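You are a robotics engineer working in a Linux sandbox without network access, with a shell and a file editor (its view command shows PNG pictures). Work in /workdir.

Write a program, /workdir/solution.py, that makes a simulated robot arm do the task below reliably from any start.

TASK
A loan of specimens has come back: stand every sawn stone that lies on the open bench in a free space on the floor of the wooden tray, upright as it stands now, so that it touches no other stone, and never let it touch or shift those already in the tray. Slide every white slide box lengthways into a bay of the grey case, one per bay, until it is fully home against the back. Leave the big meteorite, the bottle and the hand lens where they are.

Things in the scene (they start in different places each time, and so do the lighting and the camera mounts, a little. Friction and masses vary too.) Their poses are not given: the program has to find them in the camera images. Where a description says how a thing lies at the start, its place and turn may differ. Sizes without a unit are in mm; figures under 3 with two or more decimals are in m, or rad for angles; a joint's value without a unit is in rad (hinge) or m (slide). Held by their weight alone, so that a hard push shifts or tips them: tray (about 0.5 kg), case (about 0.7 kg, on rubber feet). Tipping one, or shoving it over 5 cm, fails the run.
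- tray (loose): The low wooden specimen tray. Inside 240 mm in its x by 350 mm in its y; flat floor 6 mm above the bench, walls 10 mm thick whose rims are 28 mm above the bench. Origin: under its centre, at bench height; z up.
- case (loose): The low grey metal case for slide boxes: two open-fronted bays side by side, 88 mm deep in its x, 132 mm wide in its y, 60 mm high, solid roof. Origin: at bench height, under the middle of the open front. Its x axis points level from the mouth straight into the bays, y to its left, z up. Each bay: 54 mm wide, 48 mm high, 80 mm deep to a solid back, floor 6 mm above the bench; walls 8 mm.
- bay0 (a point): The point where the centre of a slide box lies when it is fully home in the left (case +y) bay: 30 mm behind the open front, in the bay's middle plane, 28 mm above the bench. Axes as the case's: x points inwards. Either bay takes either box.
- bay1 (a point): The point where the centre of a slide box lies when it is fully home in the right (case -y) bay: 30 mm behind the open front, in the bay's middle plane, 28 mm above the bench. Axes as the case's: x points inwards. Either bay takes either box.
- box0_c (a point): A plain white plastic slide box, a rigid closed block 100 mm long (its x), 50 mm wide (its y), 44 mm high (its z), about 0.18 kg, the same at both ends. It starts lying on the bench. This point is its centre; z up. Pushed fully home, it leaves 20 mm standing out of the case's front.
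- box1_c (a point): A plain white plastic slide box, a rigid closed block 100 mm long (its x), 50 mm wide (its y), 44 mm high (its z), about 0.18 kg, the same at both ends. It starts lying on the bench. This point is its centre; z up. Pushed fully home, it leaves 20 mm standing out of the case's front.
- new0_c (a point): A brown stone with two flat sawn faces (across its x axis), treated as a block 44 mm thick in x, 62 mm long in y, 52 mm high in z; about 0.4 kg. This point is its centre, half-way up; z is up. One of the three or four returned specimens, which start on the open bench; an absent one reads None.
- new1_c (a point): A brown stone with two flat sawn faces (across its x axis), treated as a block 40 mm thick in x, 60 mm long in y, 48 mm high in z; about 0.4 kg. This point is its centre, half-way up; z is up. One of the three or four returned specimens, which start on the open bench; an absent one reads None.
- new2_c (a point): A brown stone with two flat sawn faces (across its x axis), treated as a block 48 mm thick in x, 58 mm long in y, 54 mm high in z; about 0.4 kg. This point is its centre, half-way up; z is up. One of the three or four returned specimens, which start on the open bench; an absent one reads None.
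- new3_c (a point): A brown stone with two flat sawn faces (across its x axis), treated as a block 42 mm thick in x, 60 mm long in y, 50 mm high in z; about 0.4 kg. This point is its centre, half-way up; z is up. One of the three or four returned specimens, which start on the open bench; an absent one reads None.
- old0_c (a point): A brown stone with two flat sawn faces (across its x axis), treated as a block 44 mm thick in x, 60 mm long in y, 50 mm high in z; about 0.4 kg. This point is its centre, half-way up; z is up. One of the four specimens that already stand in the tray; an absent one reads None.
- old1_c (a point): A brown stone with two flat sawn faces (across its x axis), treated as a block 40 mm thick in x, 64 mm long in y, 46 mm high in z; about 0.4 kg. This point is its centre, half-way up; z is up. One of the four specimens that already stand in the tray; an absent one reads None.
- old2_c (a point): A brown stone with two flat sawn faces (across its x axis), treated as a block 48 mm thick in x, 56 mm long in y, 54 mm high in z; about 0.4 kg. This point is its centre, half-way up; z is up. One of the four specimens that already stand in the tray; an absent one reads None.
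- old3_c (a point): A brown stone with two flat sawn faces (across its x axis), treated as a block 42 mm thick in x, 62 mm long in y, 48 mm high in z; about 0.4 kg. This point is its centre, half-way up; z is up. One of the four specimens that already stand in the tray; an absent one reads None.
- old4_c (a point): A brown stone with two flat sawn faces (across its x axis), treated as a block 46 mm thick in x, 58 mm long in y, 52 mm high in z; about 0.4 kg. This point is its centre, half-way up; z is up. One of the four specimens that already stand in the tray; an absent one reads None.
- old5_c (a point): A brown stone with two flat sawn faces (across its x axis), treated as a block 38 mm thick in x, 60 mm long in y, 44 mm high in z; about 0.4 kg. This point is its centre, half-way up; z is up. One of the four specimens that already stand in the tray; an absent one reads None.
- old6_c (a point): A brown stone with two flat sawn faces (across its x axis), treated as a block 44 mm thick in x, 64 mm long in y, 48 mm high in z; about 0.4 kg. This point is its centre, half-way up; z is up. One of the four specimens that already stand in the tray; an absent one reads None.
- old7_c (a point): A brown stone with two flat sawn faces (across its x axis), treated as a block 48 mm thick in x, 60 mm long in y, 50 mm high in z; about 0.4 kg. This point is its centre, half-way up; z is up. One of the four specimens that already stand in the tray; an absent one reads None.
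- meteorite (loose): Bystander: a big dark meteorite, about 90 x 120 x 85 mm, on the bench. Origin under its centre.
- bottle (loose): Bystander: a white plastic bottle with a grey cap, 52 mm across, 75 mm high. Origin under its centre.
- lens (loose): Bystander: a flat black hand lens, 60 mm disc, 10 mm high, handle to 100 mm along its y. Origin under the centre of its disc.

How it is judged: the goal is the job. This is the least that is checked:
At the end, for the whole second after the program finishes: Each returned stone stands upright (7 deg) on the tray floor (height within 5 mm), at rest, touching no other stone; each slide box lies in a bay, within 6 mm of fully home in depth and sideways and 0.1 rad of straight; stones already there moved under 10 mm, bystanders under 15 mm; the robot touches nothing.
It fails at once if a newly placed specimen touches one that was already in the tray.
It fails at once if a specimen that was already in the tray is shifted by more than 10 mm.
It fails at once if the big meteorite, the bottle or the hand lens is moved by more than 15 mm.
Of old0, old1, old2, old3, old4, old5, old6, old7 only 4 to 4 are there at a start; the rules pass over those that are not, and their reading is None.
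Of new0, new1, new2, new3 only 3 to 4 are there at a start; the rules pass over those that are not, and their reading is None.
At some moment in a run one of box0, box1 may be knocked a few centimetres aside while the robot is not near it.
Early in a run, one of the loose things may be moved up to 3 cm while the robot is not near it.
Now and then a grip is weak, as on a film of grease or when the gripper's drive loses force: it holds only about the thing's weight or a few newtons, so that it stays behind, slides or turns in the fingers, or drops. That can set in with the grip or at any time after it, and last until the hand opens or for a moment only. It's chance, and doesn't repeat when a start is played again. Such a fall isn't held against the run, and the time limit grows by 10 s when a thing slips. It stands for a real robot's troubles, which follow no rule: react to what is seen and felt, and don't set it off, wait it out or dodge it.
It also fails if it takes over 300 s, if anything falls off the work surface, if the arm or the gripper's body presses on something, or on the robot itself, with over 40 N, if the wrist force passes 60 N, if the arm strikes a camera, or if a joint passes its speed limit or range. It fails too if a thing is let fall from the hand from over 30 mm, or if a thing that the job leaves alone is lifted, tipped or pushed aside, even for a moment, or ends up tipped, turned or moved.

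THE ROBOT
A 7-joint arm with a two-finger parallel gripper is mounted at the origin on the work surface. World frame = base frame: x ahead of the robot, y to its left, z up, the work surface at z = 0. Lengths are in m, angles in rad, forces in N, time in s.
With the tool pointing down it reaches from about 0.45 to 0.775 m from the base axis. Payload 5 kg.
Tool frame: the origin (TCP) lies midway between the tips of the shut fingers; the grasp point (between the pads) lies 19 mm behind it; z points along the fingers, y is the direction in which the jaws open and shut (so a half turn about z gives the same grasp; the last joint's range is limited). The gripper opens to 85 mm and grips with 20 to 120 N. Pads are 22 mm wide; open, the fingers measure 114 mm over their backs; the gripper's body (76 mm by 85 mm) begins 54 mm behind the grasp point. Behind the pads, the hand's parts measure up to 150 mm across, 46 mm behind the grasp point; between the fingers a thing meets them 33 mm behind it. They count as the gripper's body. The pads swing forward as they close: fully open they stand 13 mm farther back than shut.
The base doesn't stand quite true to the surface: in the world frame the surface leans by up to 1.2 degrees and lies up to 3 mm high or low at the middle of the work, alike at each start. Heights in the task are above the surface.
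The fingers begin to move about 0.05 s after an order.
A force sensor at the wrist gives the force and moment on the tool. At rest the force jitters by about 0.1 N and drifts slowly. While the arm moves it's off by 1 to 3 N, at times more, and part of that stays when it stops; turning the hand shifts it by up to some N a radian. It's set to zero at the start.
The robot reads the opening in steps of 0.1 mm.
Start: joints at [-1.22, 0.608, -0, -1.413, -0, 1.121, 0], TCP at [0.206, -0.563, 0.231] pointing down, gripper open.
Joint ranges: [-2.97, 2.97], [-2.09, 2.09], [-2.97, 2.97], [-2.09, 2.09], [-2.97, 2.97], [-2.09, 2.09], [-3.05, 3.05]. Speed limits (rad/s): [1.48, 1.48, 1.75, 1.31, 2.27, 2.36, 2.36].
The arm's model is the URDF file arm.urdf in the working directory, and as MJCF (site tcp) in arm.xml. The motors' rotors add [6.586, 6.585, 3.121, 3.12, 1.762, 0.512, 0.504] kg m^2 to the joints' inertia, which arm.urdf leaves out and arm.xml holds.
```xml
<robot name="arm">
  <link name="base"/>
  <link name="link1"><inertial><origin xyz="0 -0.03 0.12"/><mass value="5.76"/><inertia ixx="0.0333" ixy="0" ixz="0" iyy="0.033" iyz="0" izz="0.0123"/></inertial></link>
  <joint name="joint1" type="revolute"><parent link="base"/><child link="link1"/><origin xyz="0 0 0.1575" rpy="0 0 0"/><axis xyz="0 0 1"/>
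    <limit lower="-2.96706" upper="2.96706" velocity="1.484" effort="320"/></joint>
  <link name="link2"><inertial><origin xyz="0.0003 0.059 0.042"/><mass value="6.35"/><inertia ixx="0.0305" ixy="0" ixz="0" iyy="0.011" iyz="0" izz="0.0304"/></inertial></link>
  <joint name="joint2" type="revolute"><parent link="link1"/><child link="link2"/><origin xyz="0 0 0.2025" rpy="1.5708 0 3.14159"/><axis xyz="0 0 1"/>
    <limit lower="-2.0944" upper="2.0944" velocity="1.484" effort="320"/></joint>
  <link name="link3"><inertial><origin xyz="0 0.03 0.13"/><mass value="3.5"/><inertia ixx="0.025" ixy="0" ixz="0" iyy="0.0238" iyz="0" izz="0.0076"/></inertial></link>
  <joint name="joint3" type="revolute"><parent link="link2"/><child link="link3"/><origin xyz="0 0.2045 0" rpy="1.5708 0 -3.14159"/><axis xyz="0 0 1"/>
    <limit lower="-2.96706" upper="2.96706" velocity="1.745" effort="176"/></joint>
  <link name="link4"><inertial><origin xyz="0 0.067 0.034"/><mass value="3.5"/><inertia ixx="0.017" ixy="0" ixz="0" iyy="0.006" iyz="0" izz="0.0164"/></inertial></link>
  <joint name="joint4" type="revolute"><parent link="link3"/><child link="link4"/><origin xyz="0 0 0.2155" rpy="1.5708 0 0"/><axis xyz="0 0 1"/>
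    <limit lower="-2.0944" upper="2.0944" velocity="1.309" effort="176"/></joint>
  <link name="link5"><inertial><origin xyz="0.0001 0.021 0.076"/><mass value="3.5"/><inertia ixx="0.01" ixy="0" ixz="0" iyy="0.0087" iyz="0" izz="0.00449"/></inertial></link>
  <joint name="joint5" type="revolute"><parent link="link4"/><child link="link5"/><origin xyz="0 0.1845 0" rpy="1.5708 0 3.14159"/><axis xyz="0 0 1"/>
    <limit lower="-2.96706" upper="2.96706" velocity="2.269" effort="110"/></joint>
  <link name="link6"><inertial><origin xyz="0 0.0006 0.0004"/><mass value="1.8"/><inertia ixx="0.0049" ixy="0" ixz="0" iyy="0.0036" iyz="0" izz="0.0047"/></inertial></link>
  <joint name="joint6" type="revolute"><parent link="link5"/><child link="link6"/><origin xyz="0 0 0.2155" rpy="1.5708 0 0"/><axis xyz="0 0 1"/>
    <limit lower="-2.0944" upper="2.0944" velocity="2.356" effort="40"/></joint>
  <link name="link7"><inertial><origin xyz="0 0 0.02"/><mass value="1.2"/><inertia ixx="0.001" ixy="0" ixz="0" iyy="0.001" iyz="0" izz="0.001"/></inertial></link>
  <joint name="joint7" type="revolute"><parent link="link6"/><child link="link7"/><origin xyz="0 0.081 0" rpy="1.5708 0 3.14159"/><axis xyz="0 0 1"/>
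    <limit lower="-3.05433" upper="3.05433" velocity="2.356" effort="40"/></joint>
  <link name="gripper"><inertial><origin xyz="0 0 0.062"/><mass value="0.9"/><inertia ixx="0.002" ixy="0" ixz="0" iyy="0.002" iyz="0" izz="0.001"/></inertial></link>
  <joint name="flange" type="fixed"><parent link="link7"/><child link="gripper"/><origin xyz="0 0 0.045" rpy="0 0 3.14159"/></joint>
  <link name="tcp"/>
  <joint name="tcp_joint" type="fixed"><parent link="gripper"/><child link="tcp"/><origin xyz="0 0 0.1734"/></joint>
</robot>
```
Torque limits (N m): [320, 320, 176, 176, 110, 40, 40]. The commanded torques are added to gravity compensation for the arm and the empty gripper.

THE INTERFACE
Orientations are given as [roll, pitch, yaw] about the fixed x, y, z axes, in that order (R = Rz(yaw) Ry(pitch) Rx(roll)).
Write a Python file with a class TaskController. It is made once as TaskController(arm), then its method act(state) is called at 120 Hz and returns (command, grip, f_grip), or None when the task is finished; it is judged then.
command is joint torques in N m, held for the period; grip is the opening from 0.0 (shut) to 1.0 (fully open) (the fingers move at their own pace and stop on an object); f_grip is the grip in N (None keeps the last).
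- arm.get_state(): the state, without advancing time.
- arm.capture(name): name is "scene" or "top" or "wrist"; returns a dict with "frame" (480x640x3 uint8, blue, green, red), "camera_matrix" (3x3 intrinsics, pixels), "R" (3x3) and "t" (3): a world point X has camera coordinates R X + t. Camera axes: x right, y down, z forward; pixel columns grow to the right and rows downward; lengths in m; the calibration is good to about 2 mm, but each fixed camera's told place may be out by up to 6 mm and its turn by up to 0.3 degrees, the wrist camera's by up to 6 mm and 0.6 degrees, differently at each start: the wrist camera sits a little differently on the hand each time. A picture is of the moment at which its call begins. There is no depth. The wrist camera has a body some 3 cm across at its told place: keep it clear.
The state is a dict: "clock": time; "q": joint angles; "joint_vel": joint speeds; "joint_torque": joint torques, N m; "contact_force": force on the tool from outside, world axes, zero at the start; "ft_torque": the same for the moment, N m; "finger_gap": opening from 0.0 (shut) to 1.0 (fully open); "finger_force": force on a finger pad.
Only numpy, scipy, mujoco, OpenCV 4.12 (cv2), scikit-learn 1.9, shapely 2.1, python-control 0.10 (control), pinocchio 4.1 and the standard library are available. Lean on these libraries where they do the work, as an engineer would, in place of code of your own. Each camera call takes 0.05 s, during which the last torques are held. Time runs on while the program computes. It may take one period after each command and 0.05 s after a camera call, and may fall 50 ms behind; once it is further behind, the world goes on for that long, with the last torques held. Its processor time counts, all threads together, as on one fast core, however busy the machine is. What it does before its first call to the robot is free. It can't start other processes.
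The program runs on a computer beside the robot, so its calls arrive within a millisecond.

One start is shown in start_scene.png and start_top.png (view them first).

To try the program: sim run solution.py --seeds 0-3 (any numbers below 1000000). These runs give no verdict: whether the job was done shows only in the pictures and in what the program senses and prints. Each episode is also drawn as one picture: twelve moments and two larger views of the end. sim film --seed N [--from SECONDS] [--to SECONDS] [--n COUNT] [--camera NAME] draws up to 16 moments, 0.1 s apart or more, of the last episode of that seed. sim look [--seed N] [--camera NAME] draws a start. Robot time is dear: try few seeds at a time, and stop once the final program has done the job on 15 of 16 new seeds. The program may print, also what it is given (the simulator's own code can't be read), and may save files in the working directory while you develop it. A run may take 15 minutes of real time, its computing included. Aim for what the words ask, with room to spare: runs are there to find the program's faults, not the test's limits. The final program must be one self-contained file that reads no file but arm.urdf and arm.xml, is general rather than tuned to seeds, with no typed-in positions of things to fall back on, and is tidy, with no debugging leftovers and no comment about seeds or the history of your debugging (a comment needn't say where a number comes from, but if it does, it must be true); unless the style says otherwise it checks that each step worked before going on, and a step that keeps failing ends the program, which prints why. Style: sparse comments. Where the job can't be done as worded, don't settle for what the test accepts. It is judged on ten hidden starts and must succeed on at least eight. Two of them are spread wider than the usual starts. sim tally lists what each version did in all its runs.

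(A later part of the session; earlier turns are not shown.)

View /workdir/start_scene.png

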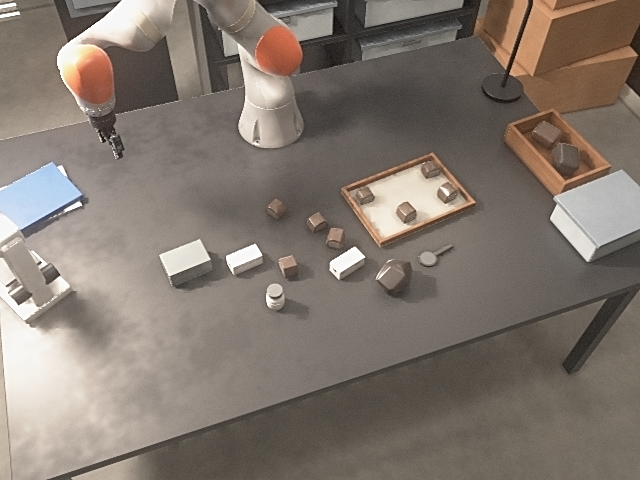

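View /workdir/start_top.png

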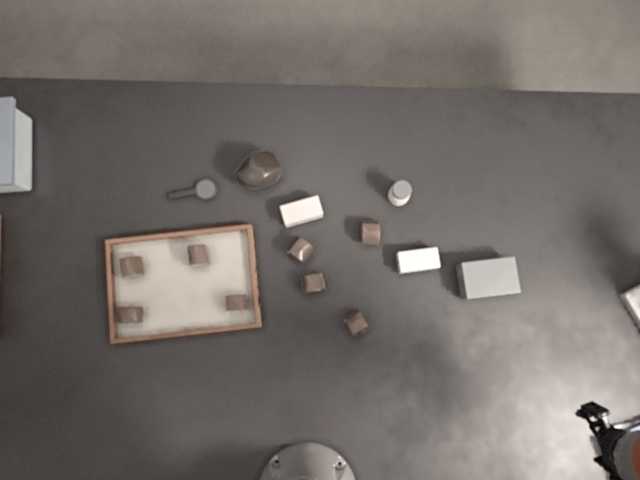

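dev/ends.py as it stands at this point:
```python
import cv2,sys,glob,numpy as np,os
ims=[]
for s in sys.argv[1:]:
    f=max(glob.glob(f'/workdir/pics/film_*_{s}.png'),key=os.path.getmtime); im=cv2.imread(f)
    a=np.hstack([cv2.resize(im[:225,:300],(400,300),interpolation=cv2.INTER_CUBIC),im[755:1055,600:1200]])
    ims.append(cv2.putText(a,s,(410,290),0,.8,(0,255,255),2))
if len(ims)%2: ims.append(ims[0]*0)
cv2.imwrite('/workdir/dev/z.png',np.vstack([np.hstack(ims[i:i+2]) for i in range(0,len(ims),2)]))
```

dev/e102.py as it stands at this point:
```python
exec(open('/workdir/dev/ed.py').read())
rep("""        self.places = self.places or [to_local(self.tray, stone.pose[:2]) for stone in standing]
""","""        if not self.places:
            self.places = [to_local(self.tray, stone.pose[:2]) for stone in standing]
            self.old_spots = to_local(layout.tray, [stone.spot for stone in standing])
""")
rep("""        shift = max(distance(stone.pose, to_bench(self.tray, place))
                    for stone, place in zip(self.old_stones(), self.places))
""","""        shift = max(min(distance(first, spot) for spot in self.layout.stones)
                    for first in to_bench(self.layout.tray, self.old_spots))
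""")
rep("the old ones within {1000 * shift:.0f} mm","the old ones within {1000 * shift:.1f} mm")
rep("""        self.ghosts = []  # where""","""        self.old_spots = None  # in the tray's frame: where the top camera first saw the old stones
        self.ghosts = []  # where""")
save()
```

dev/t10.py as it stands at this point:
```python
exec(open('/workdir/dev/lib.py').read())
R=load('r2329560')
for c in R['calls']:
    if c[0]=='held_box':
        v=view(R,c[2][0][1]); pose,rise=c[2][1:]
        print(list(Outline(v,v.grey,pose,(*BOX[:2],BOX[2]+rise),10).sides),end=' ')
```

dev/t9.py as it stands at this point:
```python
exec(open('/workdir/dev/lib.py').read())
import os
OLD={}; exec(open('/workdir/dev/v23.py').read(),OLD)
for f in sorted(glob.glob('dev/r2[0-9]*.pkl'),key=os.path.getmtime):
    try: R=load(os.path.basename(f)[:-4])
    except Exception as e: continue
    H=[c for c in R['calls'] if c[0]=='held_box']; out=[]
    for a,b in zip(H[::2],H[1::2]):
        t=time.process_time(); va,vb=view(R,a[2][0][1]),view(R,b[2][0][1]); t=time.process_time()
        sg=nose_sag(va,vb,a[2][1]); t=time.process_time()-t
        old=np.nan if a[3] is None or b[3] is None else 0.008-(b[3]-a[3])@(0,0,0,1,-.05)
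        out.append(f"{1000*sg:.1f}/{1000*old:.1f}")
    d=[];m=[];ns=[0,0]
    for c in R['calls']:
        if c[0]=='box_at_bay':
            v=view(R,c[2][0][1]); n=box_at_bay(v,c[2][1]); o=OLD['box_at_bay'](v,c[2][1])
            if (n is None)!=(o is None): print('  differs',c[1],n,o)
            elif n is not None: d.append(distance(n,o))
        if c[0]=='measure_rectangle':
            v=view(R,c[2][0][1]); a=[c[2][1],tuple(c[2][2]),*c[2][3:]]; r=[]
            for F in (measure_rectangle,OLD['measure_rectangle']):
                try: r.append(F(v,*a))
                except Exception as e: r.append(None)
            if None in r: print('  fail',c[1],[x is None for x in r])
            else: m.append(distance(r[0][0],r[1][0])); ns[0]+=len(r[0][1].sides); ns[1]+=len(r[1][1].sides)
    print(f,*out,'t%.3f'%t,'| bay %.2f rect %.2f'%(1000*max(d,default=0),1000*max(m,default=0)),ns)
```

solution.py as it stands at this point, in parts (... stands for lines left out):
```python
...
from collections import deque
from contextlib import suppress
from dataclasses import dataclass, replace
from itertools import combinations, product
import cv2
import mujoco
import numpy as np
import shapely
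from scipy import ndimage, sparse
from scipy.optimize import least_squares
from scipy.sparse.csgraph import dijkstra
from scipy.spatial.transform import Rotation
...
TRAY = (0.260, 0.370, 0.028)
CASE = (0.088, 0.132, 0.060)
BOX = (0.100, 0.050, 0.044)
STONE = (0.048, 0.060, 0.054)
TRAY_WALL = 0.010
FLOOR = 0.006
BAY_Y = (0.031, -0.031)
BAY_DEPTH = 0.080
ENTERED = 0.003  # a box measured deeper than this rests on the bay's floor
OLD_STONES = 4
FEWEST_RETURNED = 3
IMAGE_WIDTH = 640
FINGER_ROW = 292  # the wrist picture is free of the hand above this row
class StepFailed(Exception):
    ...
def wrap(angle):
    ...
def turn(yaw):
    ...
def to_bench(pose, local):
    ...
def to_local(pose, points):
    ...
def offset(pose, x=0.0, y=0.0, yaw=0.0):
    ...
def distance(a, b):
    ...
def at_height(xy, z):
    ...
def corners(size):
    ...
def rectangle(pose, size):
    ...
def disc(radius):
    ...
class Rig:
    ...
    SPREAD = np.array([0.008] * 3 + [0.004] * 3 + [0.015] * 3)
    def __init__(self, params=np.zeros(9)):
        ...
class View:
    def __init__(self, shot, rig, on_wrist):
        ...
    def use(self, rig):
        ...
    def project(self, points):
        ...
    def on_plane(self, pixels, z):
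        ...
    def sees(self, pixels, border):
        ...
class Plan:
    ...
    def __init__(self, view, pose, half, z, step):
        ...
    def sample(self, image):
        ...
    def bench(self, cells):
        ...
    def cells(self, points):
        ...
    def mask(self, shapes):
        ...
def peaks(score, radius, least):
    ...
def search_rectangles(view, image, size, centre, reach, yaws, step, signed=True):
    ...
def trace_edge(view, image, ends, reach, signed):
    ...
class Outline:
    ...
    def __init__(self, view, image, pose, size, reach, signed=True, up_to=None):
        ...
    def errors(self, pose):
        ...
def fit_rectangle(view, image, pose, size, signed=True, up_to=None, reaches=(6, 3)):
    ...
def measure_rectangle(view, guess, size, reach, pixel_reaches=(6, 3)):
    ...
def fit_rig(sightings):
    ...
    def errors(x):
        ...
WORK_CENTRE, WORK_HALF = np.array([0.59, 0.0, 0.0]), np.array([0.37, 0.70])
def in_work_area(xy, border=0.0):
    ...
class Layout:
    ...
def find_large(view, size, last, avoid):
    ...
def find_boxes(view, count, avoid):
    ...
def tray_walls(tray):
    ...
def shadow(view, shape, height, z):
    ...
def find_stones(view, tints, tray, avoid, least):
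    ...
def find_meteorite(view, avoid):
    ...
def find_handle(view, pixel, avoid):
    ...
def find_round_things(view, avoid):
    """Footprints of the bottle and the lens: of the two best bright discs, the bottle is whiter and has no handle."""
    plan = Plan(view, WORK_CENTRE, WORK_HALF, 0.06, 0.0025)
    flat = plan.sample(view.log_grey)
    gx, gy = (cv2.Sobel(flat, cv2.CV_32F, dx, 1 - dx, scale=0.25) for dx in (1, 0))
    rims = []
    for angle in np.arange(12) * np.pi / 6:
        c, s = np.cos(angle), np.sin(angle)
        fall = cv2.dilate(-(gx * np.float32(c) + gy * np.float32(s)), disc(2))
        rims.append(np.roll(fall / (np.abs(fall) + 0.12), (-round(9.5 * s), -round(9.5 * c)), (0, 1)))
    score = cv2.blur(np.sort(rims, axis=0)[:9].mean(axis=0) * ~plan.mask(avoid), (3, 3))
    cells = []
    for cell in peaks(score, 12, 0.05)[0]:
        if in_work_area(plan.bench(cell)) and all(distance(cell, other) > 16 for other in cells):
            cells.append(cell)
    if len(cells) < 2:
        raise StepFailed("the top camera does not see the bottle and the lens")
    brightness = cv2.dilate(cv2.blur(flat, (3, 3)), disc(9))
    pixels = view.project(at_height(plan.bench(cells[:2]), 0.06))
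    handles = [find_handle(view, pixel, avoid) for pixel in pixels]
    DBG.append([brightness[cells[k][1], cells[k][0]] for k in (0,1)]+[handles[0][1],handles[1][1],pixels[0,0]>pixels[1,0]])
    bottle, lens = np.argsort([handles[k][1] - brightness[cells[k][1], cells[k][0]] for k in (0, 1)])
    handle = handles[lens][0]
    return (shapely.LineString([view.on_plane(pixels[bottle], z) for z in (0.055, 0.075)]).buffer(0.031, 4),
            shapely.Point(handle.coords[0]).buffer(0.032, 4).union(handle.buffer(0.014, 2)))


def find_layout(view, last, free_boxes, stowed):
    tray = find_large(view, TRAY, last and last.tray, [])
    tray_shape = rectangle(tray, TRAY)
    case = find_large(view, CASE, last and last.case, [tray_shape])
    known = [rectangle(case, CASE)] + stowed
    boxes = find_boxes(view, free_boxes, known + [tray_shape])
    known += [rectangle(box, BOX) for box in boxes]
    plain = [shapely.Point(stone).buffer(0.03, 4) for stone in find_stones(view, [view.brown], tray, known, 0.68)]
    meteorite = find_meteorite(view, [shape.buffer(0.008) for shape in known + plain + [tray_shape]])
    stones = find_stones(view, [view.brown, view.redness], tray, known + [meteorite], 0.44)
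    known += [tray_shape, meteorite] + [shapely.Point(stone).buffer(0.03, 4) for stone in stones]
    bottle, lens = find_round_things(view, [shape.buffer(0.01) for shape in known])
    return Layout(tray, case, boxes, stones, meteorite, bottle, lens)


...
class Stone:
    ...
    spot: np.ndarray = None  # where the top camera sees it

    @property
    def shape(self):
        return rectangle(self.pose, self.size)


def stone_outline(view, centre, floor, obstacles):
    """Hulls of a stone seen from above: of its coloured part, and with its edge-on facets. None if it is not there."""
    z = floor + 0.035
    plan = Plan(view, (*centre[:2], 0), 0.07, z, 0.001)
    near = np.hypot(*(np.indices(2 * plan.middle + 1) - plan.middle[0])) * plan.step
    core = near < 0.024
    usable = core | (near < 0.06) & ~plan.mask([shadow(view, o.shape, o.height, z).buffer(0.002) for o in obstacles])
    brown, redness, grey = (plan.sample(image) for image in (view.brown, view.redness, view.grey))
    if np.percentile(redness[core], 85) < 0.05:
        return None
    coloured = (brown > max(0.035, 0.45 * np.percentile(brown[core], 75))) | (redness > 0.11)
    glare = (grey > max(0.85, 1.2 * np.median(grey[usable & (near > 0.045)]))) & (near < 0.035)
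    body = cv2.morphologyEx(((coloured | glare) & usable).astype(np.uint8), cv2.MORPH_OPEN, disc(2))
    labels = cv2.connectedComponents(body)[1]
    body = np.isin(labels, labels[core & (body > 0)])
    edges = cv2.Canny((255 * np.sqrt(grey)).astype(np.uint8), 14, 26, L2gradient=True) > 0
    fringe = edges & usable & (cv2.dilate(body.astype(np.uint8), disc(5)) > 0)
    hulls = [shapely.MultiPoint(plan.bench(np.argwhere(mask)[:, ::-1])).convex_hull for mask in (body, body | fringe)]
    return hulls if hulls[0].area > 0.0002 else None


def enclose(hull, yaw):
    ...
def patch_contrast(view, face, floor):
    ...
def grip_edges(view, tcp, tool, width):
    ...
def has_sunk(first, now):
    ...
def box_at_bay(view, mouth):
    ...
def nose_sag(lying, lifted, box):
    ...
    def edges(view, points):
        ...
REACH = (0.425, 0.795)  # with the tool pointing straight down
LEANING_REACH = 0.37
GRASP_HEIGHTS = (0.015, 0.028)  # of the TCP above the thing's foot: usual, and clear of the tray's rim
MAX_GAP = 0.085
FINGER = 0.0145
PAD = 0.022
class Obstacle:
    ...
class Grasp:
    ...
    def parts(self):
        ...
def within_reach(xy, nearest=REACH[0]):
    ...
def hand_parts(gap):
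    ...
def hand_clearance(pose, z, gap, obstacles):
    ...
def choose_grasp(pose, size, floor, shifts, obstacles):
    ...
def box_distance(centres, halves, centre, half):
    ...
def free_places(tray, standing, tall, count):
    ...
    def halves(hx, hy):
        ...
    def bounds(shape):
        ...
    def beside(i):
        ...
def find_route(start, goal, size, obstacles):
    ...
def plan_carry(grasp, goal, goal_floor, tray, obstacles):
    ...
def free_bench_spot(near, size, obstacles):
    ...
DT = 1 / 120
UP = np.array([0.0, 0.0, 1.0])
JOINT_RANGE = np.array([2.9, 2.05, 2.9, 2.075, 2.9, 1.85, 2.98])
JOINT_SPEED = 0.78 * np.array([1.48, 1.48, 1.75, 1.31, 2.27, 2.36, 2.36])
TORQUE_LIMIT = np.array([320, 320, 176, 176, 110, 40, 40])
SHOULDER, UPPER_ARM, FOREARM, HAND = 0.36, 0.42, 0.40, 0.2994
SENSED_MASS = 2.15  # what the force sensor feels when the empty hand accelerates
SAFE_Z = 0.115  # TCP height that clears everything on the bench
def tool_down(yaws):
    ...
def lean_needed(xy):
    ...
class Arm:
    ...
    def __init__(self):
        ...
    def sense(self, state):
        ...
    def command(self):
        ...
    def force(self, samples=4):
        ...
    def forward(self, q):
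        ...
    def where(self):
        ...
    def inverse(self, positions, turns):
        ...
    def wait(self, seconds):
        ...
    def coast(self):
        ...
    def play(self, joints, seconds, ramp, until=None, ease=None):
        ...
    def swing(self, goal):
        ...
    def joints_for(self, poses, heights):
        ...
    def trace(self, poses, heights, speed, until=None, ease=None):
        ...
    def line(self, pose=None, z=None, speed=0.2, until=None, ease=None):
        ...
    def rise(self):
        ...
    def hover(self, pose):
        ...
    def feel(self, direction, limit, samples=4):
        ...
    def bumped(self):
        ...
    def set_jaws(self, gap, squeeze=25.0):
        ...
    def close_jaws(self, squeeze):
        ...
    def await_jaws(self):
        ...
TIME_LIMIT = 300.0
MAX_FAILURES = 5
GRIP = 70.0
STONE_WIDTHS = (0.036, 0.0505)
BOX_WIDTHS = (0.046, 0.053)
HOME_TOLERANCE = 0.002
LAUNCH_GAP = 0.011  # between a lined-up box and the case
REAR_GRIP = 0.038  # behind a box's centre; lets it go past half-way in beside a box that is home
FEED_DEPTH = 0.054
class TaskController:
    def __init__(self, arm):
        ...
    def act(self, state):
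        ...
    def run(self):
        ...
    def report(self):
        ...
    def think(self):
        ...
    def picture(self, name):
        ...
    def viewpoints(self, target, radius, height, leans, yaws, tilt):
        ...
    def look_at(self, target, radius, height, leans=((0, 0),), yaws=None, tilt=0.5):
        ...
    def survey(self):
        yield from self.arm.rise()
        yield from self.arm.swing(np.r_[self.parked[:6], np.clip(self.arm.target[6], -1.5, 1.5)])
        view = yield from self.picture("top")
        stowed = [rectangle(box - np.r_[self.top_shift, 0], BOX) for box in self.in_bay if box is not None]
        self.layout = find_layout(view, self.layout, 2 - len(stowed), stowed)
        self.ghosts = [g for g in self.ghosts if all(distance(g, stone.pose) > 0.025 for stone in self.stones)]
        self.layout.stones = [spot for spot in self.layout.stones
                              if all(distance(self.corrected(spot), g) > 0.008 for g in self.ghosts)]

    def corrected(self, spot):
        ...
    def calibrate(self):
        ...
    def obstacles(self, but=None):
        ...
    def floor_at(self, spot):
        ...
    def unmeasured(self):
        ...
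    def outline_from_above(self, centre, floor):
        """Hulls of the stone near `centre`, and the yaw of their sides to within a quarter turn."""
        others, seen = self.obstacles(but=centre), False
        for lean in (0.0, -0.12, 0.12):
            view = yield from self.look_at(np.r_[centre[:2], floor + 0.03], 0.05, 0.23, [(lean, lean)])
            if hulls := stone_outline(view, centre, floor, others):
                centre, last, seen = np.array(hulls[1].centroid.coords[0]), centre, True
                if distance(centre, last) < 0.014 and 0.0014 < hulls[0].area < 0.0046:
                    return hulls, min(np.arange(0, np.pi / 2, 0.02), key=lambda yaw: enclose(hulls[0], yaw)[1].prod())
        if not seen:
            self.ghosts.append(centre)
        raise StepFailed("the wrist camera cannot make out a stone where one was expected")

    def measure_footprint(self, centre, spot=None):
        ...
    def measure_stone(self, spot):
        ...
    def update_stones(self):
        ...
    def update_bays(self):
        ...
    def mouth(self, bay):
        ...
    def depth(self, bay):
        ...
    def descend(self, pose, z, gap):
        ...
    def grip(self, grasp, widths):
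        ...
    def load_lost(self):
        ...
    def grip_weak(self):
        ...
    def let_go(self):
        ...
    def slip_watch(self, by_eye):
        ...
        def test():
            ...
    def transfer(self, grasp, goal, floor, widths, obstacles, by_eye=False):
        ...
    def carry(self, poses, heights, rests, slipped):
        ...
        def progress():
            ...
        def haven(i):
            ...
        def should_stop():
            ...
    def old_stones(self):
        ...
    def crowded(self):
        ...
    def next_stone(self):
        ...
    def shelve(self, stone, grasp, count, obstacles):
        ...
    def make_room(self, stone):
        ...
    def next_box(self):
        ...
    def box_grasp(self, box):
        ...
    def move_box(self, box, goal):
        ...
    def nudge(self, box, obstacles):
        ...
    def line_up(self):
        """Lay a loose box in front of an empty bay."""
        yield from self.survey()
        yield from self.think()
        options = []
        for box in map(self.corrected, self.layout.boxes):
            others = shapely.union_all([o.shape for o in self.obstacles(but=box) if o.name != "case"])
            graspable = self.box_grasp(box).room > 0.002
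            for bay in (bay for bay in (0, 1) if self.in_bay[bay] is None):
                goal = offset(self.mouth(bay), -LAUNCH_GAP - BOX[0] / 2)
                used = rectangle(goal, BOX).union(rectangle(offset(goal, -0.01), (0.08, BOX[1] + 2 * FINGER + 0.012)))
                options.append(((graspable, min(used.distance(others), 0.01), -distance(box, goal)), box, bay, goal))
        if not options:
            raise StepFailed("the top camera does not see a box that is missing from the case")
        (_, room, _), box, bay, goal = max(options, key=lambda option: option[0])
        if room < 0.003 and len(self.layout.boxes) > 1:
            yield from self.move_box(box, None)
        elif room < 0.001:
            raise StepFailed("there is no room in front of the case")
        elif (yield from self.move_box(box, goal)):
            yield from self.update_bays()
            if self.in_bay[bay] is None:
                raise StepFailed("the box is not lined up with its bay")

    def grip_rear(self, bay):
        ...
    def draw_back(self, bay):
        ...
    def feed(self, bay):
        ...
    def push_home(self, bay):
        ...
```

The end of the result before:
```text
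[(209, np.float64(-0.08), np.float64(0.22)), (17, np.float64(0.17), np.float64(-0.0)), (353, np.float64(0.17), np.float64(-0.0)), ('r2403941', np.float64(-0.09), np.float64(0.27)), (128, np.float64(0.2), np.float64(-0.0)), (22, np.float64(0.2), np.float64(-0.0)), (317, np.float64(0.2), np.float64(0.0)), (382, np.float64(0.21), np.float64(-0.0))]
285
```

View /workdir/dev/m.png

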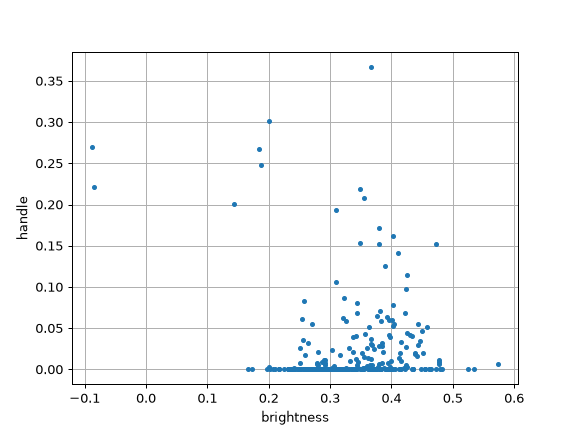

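```bash
cd /workdir && cat > dev/e104.py <<'EOF'
exec(open('/workdir/dev/ed.py').read())
between("    DBG.append(","    bottle, lens = np.argsort","")
rep('''        """Lay a loose box in front of an empty bay."""
        yield from self.survey()
''','''        """Lay a loose box in front of an empty bay, once no stone is left on the bench."""
        yield from self.survey()
        if not all(map(self.floor_at, self.layout.stones)):
            yield from self.next_stone()
            return
''')
save()
EOF
python dev/e104.py; grep -c DBG solution.py; awk 'length>120' solution.py; cat > dev/t15.py <<'EOF'
exec(open('/workdir/dev/lib.py').read())
import os
for f in sorted(glob.glob('dev/r2[0-9]*.pkl')):
    R=load(os.path.basename(f)[:-4]); out=[]; T=0; last=None; J=0
    for c in R['calls']:
        if c[0]=='find_layout' and c[3]:
            v=view(R,c[2][0][1]); t=time.process_time()
            L=find_layout(v,c[2][1] and Layout(**c[2][1]),c[2][2],c[2][3]); T=max(T,time.process_time()-t)
            out.append(f"{len(L.stones)}"+('' if len(L.stones)==len(c[3]['stones']) else f"(was {len(c[3]['stones'])})")+('S' if L.bottle.centroid.y>L.lens.centroid.y else ''))
            J=max(J,max(min(distance(a,b) for b in L.stones) for a in c[3]['stones']))
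    print(f,*out,'t %.2f'%T,'moved %.1f'%(1000*J))
EOF
python dev/t15.py
```

```text
0
dev/r2104476.pkl 7 7 7 7 7 7 7 7 7 t 0.26 moved 7.9
dev/r2105397.pkl 8 8 8 8 8 8 8 8 8 8 t 0.25 moved 3.5
dev/r2107822.pkl 7 7 7 7 7 7 7 7 7 7 7 t 0.23 moved 7.5
dev/r2109494.pkl 8 8 8 8 8 8 8 8 8 8 8 t 0.24 moved 10.0
dev/r2176352.pkl 7 7 7 7 7 7 7 7 7 t 0.23 moved 3.5
dev/r2178827.pkl 8 8 8 8 8 8 8 8 8 8 t 0.24 moved 7.9
dev/r2180677.pkl 8 8 8 8 8 8 8 8 8 8 8 8 8 8 8 t 0.23 moved 9.0
dev/r2181487.pkl 8 8 8 8 8 8 8 8 8 8 8 8 t 0.23 moved 5.6
dev/r2209261.pkl 7 7 7 7 7 7 7 t 0.24 moved 5.0
dev/r2232747.pkl 8 8 8 8 8 8 8 8 8 8 8 8 8 8 t 0.23 moved 9.0
dev/r2261066.pkl 7 7 7 7 7 7 7 7 7 7 7 7 t 0.23 moved 5.6
dev/r2265606.pkl 8 8 8 8 8 8 8 8 8 8 8 8 8 8 8 t 0.24 moved 7.5
dev/r2329560.pkl 8 8 8 8 8 8 8 8 8 t 0.24 moved 7.9
dev/r2403941.pkl 8(was 7) 8(was 7) 8(was 7) 8(was 7) 8(was 7) 8(was 7) 8(was 7) 8 8 8 8 8 t 0.23 moved 3.5
dev/r2405005.pkl 7 7 7 7 7 7 7 7 7 7 7 t 0.24 moved 7.9
dev/r2405099.pkl 7 7 7 7 7 7 7 7 7 7 7 t 0.24 moved 7.9
```

```bash
cd /workdir && cat > dev/t16.py <<'EOF'
exec(open('/workdir/dev/lib.py').read())
import os
E={0:[],1:[]};J={0:[],1:[]}
for f in sorted(glob.glob('dev/r2[0-9]*.pkl')):
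    R=load(os.path.basename(f)[:-4]); LL=[]
    fr=[c for c in R['calls'] if c[0]=='fit_rig'][-1]
    for c in R['calls']:
        if c[0]=='find_layout' and c[3] and c[1]>fr[1]:
            v=view(R,c[2][0][1]); LL.append((c[1],Layout(**c[3]),find_layout(v,c[2][1] and Layout(**c[2][1]),c[2][2],c[2][3])))
    sh=np.mean([fr[3][1][0][:2]-LL[0][1].case[:2],fr[3][1][1][:2]-LL[0][1].tray[:2]],axis=0)
    for c in R['calls']:
        if c[0]=='stone_outline' and c[3]:
            p=np.array(c[3][1].centroid.coords[0])
            for k in (0,1):
                near=[l for l in LL if l[0]<c[1]][-1:]+[l for l in LL if l[0]>c[1]][:1]
                E[k].append(min(distance(p,s+sh) for l in near for s in l[1+k].stones))
    for a,b in zip(LL,LL[1:]):
        for k in (0,1): J[k]+=[d for d in (min(distance(s,t) for t in b[1+k].stones) for s in a[1+k].stones) if d<.015]
for k in (0,1): print(['old','new'][k],1000*np.percentile(E[k],[50,90,99,100]),1000*np.percentile(J[k],[50,90,99,100]))
EOF
python dev/t16.py
```

```text
old [ 3.3841  7.3175 10.4817 10.9653] [0.     0.     2.5    7.9057]
new [ 3.054   6.1871 10.2124 10.9653] [0.     2.5    3.5355 9.0139]
```

```bash
cd /workdir && md5sum solution.py; sim run solution.py --seeds 208,209,211 | grep -v drawn; python dev/ends.py 208 209 211
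```

View /workdir/dev/z.png

```text
5501759a3c452186f0f97d1267df403a  solution.py
seed 208: ran (144.88 s, 1.48 s of it while the program computed)
  peaks (forces smoothed over 0.04 s; joint_speed as a share of its limit): {'wrist_N': 12.56, 'joint_speed': 0.78}
  printed:
    122 s: the box sagged in the fingers
    Done after 143 s: 7 stones in the tray, at least 22 mm apart, the old ones within 2.5 mm of their places; the boxes 80.6 and 80.9 mm into bays 80 mm deep.
seed 209: ran (167.88 s, 2.14 s of it while the program computed)
  peaks (forces smoothed over 0.04 s; joint_speed as a share of its limit): {'wrist_N': 16.64, 'joint_speed': 0.78}
  printed:
    28 s: the grip is weak; setting the load down to grip it again
    Done after 166 s: 8 stones in the tray, at least 22 mm apart, the old ones within 0.1 mm of their places; the boxes 79.9 and 80.1 mm into bays 80 mm deep.
seed 211: ran (138.46 s, 1.57 s of it while the program computed)
  peaks (forces smoothed over 0.04 s; joint_speed as a share of its limit): {'wrist_N': 14.18, 'joint_speed': 0.79}
  printed:
    Done after 137 s: 7 stones in the tray, at least 15 mm apart, the old ones within 2.5 mm of their places; the boxes 80.0 and 79.9 mm into bays 80 mm deep.
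3 run
```

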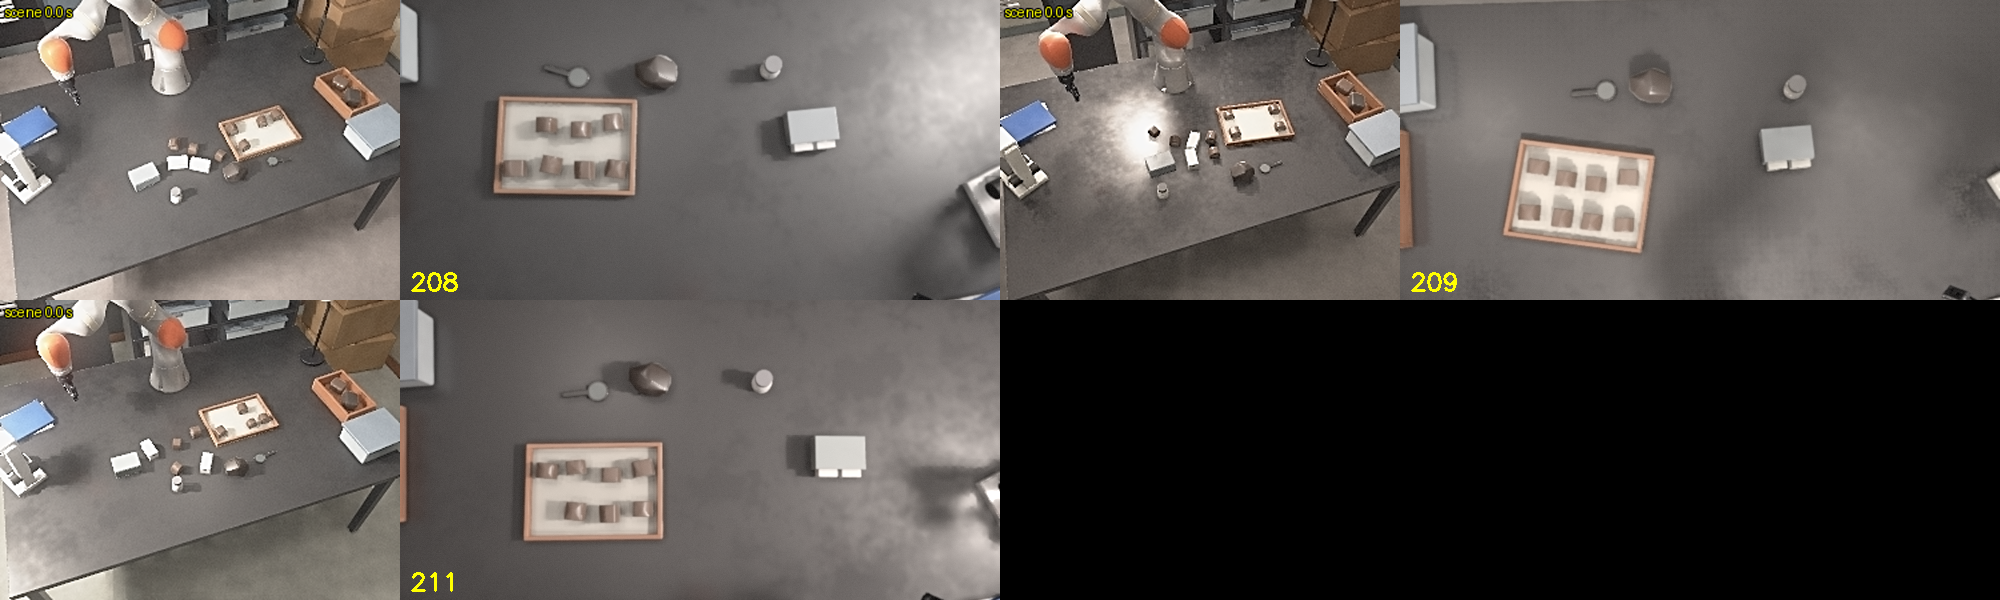

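```bash
cd /workdir && sim run solution.py --seeds 500-503 | grep -v drawn; python dev/ends.py 500 501 502 503
```

View /workdir/dev/z.png

```text
seed 500: ran (191.67 s, 2.11 s of it while the program computed)
  peaks (forces smoothed over 0.04 s; joint_speed as a share of its limit): {'wrist_N': 17.02, 'joint_speed': 0.78}
  printed:
    87 s: the load met something
    Done after 190 s: 8 stones in the tray, at least 17 mm apart, the old ones within 3.5 mm of their places; the boxes 80.2 and 80.3 mm into bays 80 mm deep.
seed 501: ran (142.77 s, 1.54 s of it while the program computed)
  peaks (forces smoothed over 0.04 s; joint_speed as a share of its limit): {'wrist_N': 14.78, 'joint_speed': 0.78}
  printed:
    Done after 141 s: 7 stones in the tray, at least 22 mm apart, the old ones within 0.1 mm of their places; the boxes 79.7 and 79.9 mm into bays 80 mm deep.
seed 502: ran (137.17 s, 1.44 s of it while the program computed)
  peaks (forces smoothed over 0.04 s; joint_speed as a share of its limit): {'wrist_N': 18.92, 'joint_speed': 0.78}
  printed:
    Done after 136 s: 7 stones in the tray, at least 24 mm apart, the old ones within 2.5 mm of their places; the boxes 79.9 and 79.9 mm into bays 80 mm deep.
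seed 503: ran (154.38 s, 1.78 s of it while the program computed)
  peaks (forces smoothed over 0.04 s; joint_speed as a share of its limit): {'wrist_N': 29.12, 'joint_speed': 0.79}
  printed:
    Done after 153 s: 8 stones in the tray, at least 17 mm apart, the old ones within 2.5 mm of their places; the boxes 80.1 and 80.3 mm into bays 80 mm deep.
4 run
```

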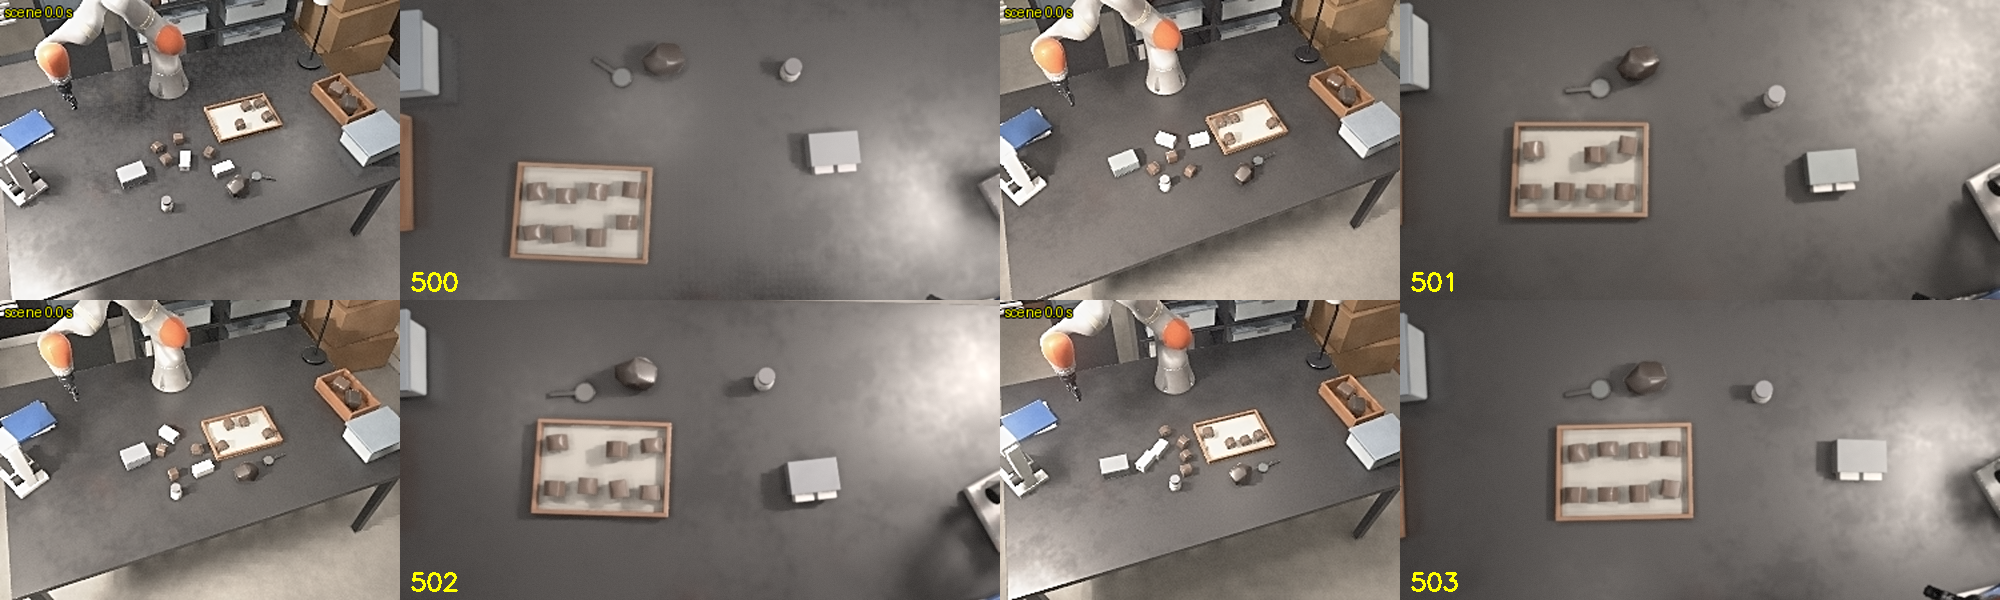

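```bash
cd /workdir && sim film --seed 500 --from 79 --to 88 --n 16 --camera wrist; sim film --seed 500 --from 79 --to 88 --n 16 --camera scene
```

```text
picture: /workdir/pics/part_1_500.png
picture: /workdir/pics/part_2_500.png
```

View /workdir/pics/part_1_500.png

View /workdir/pics/part_2_500.png

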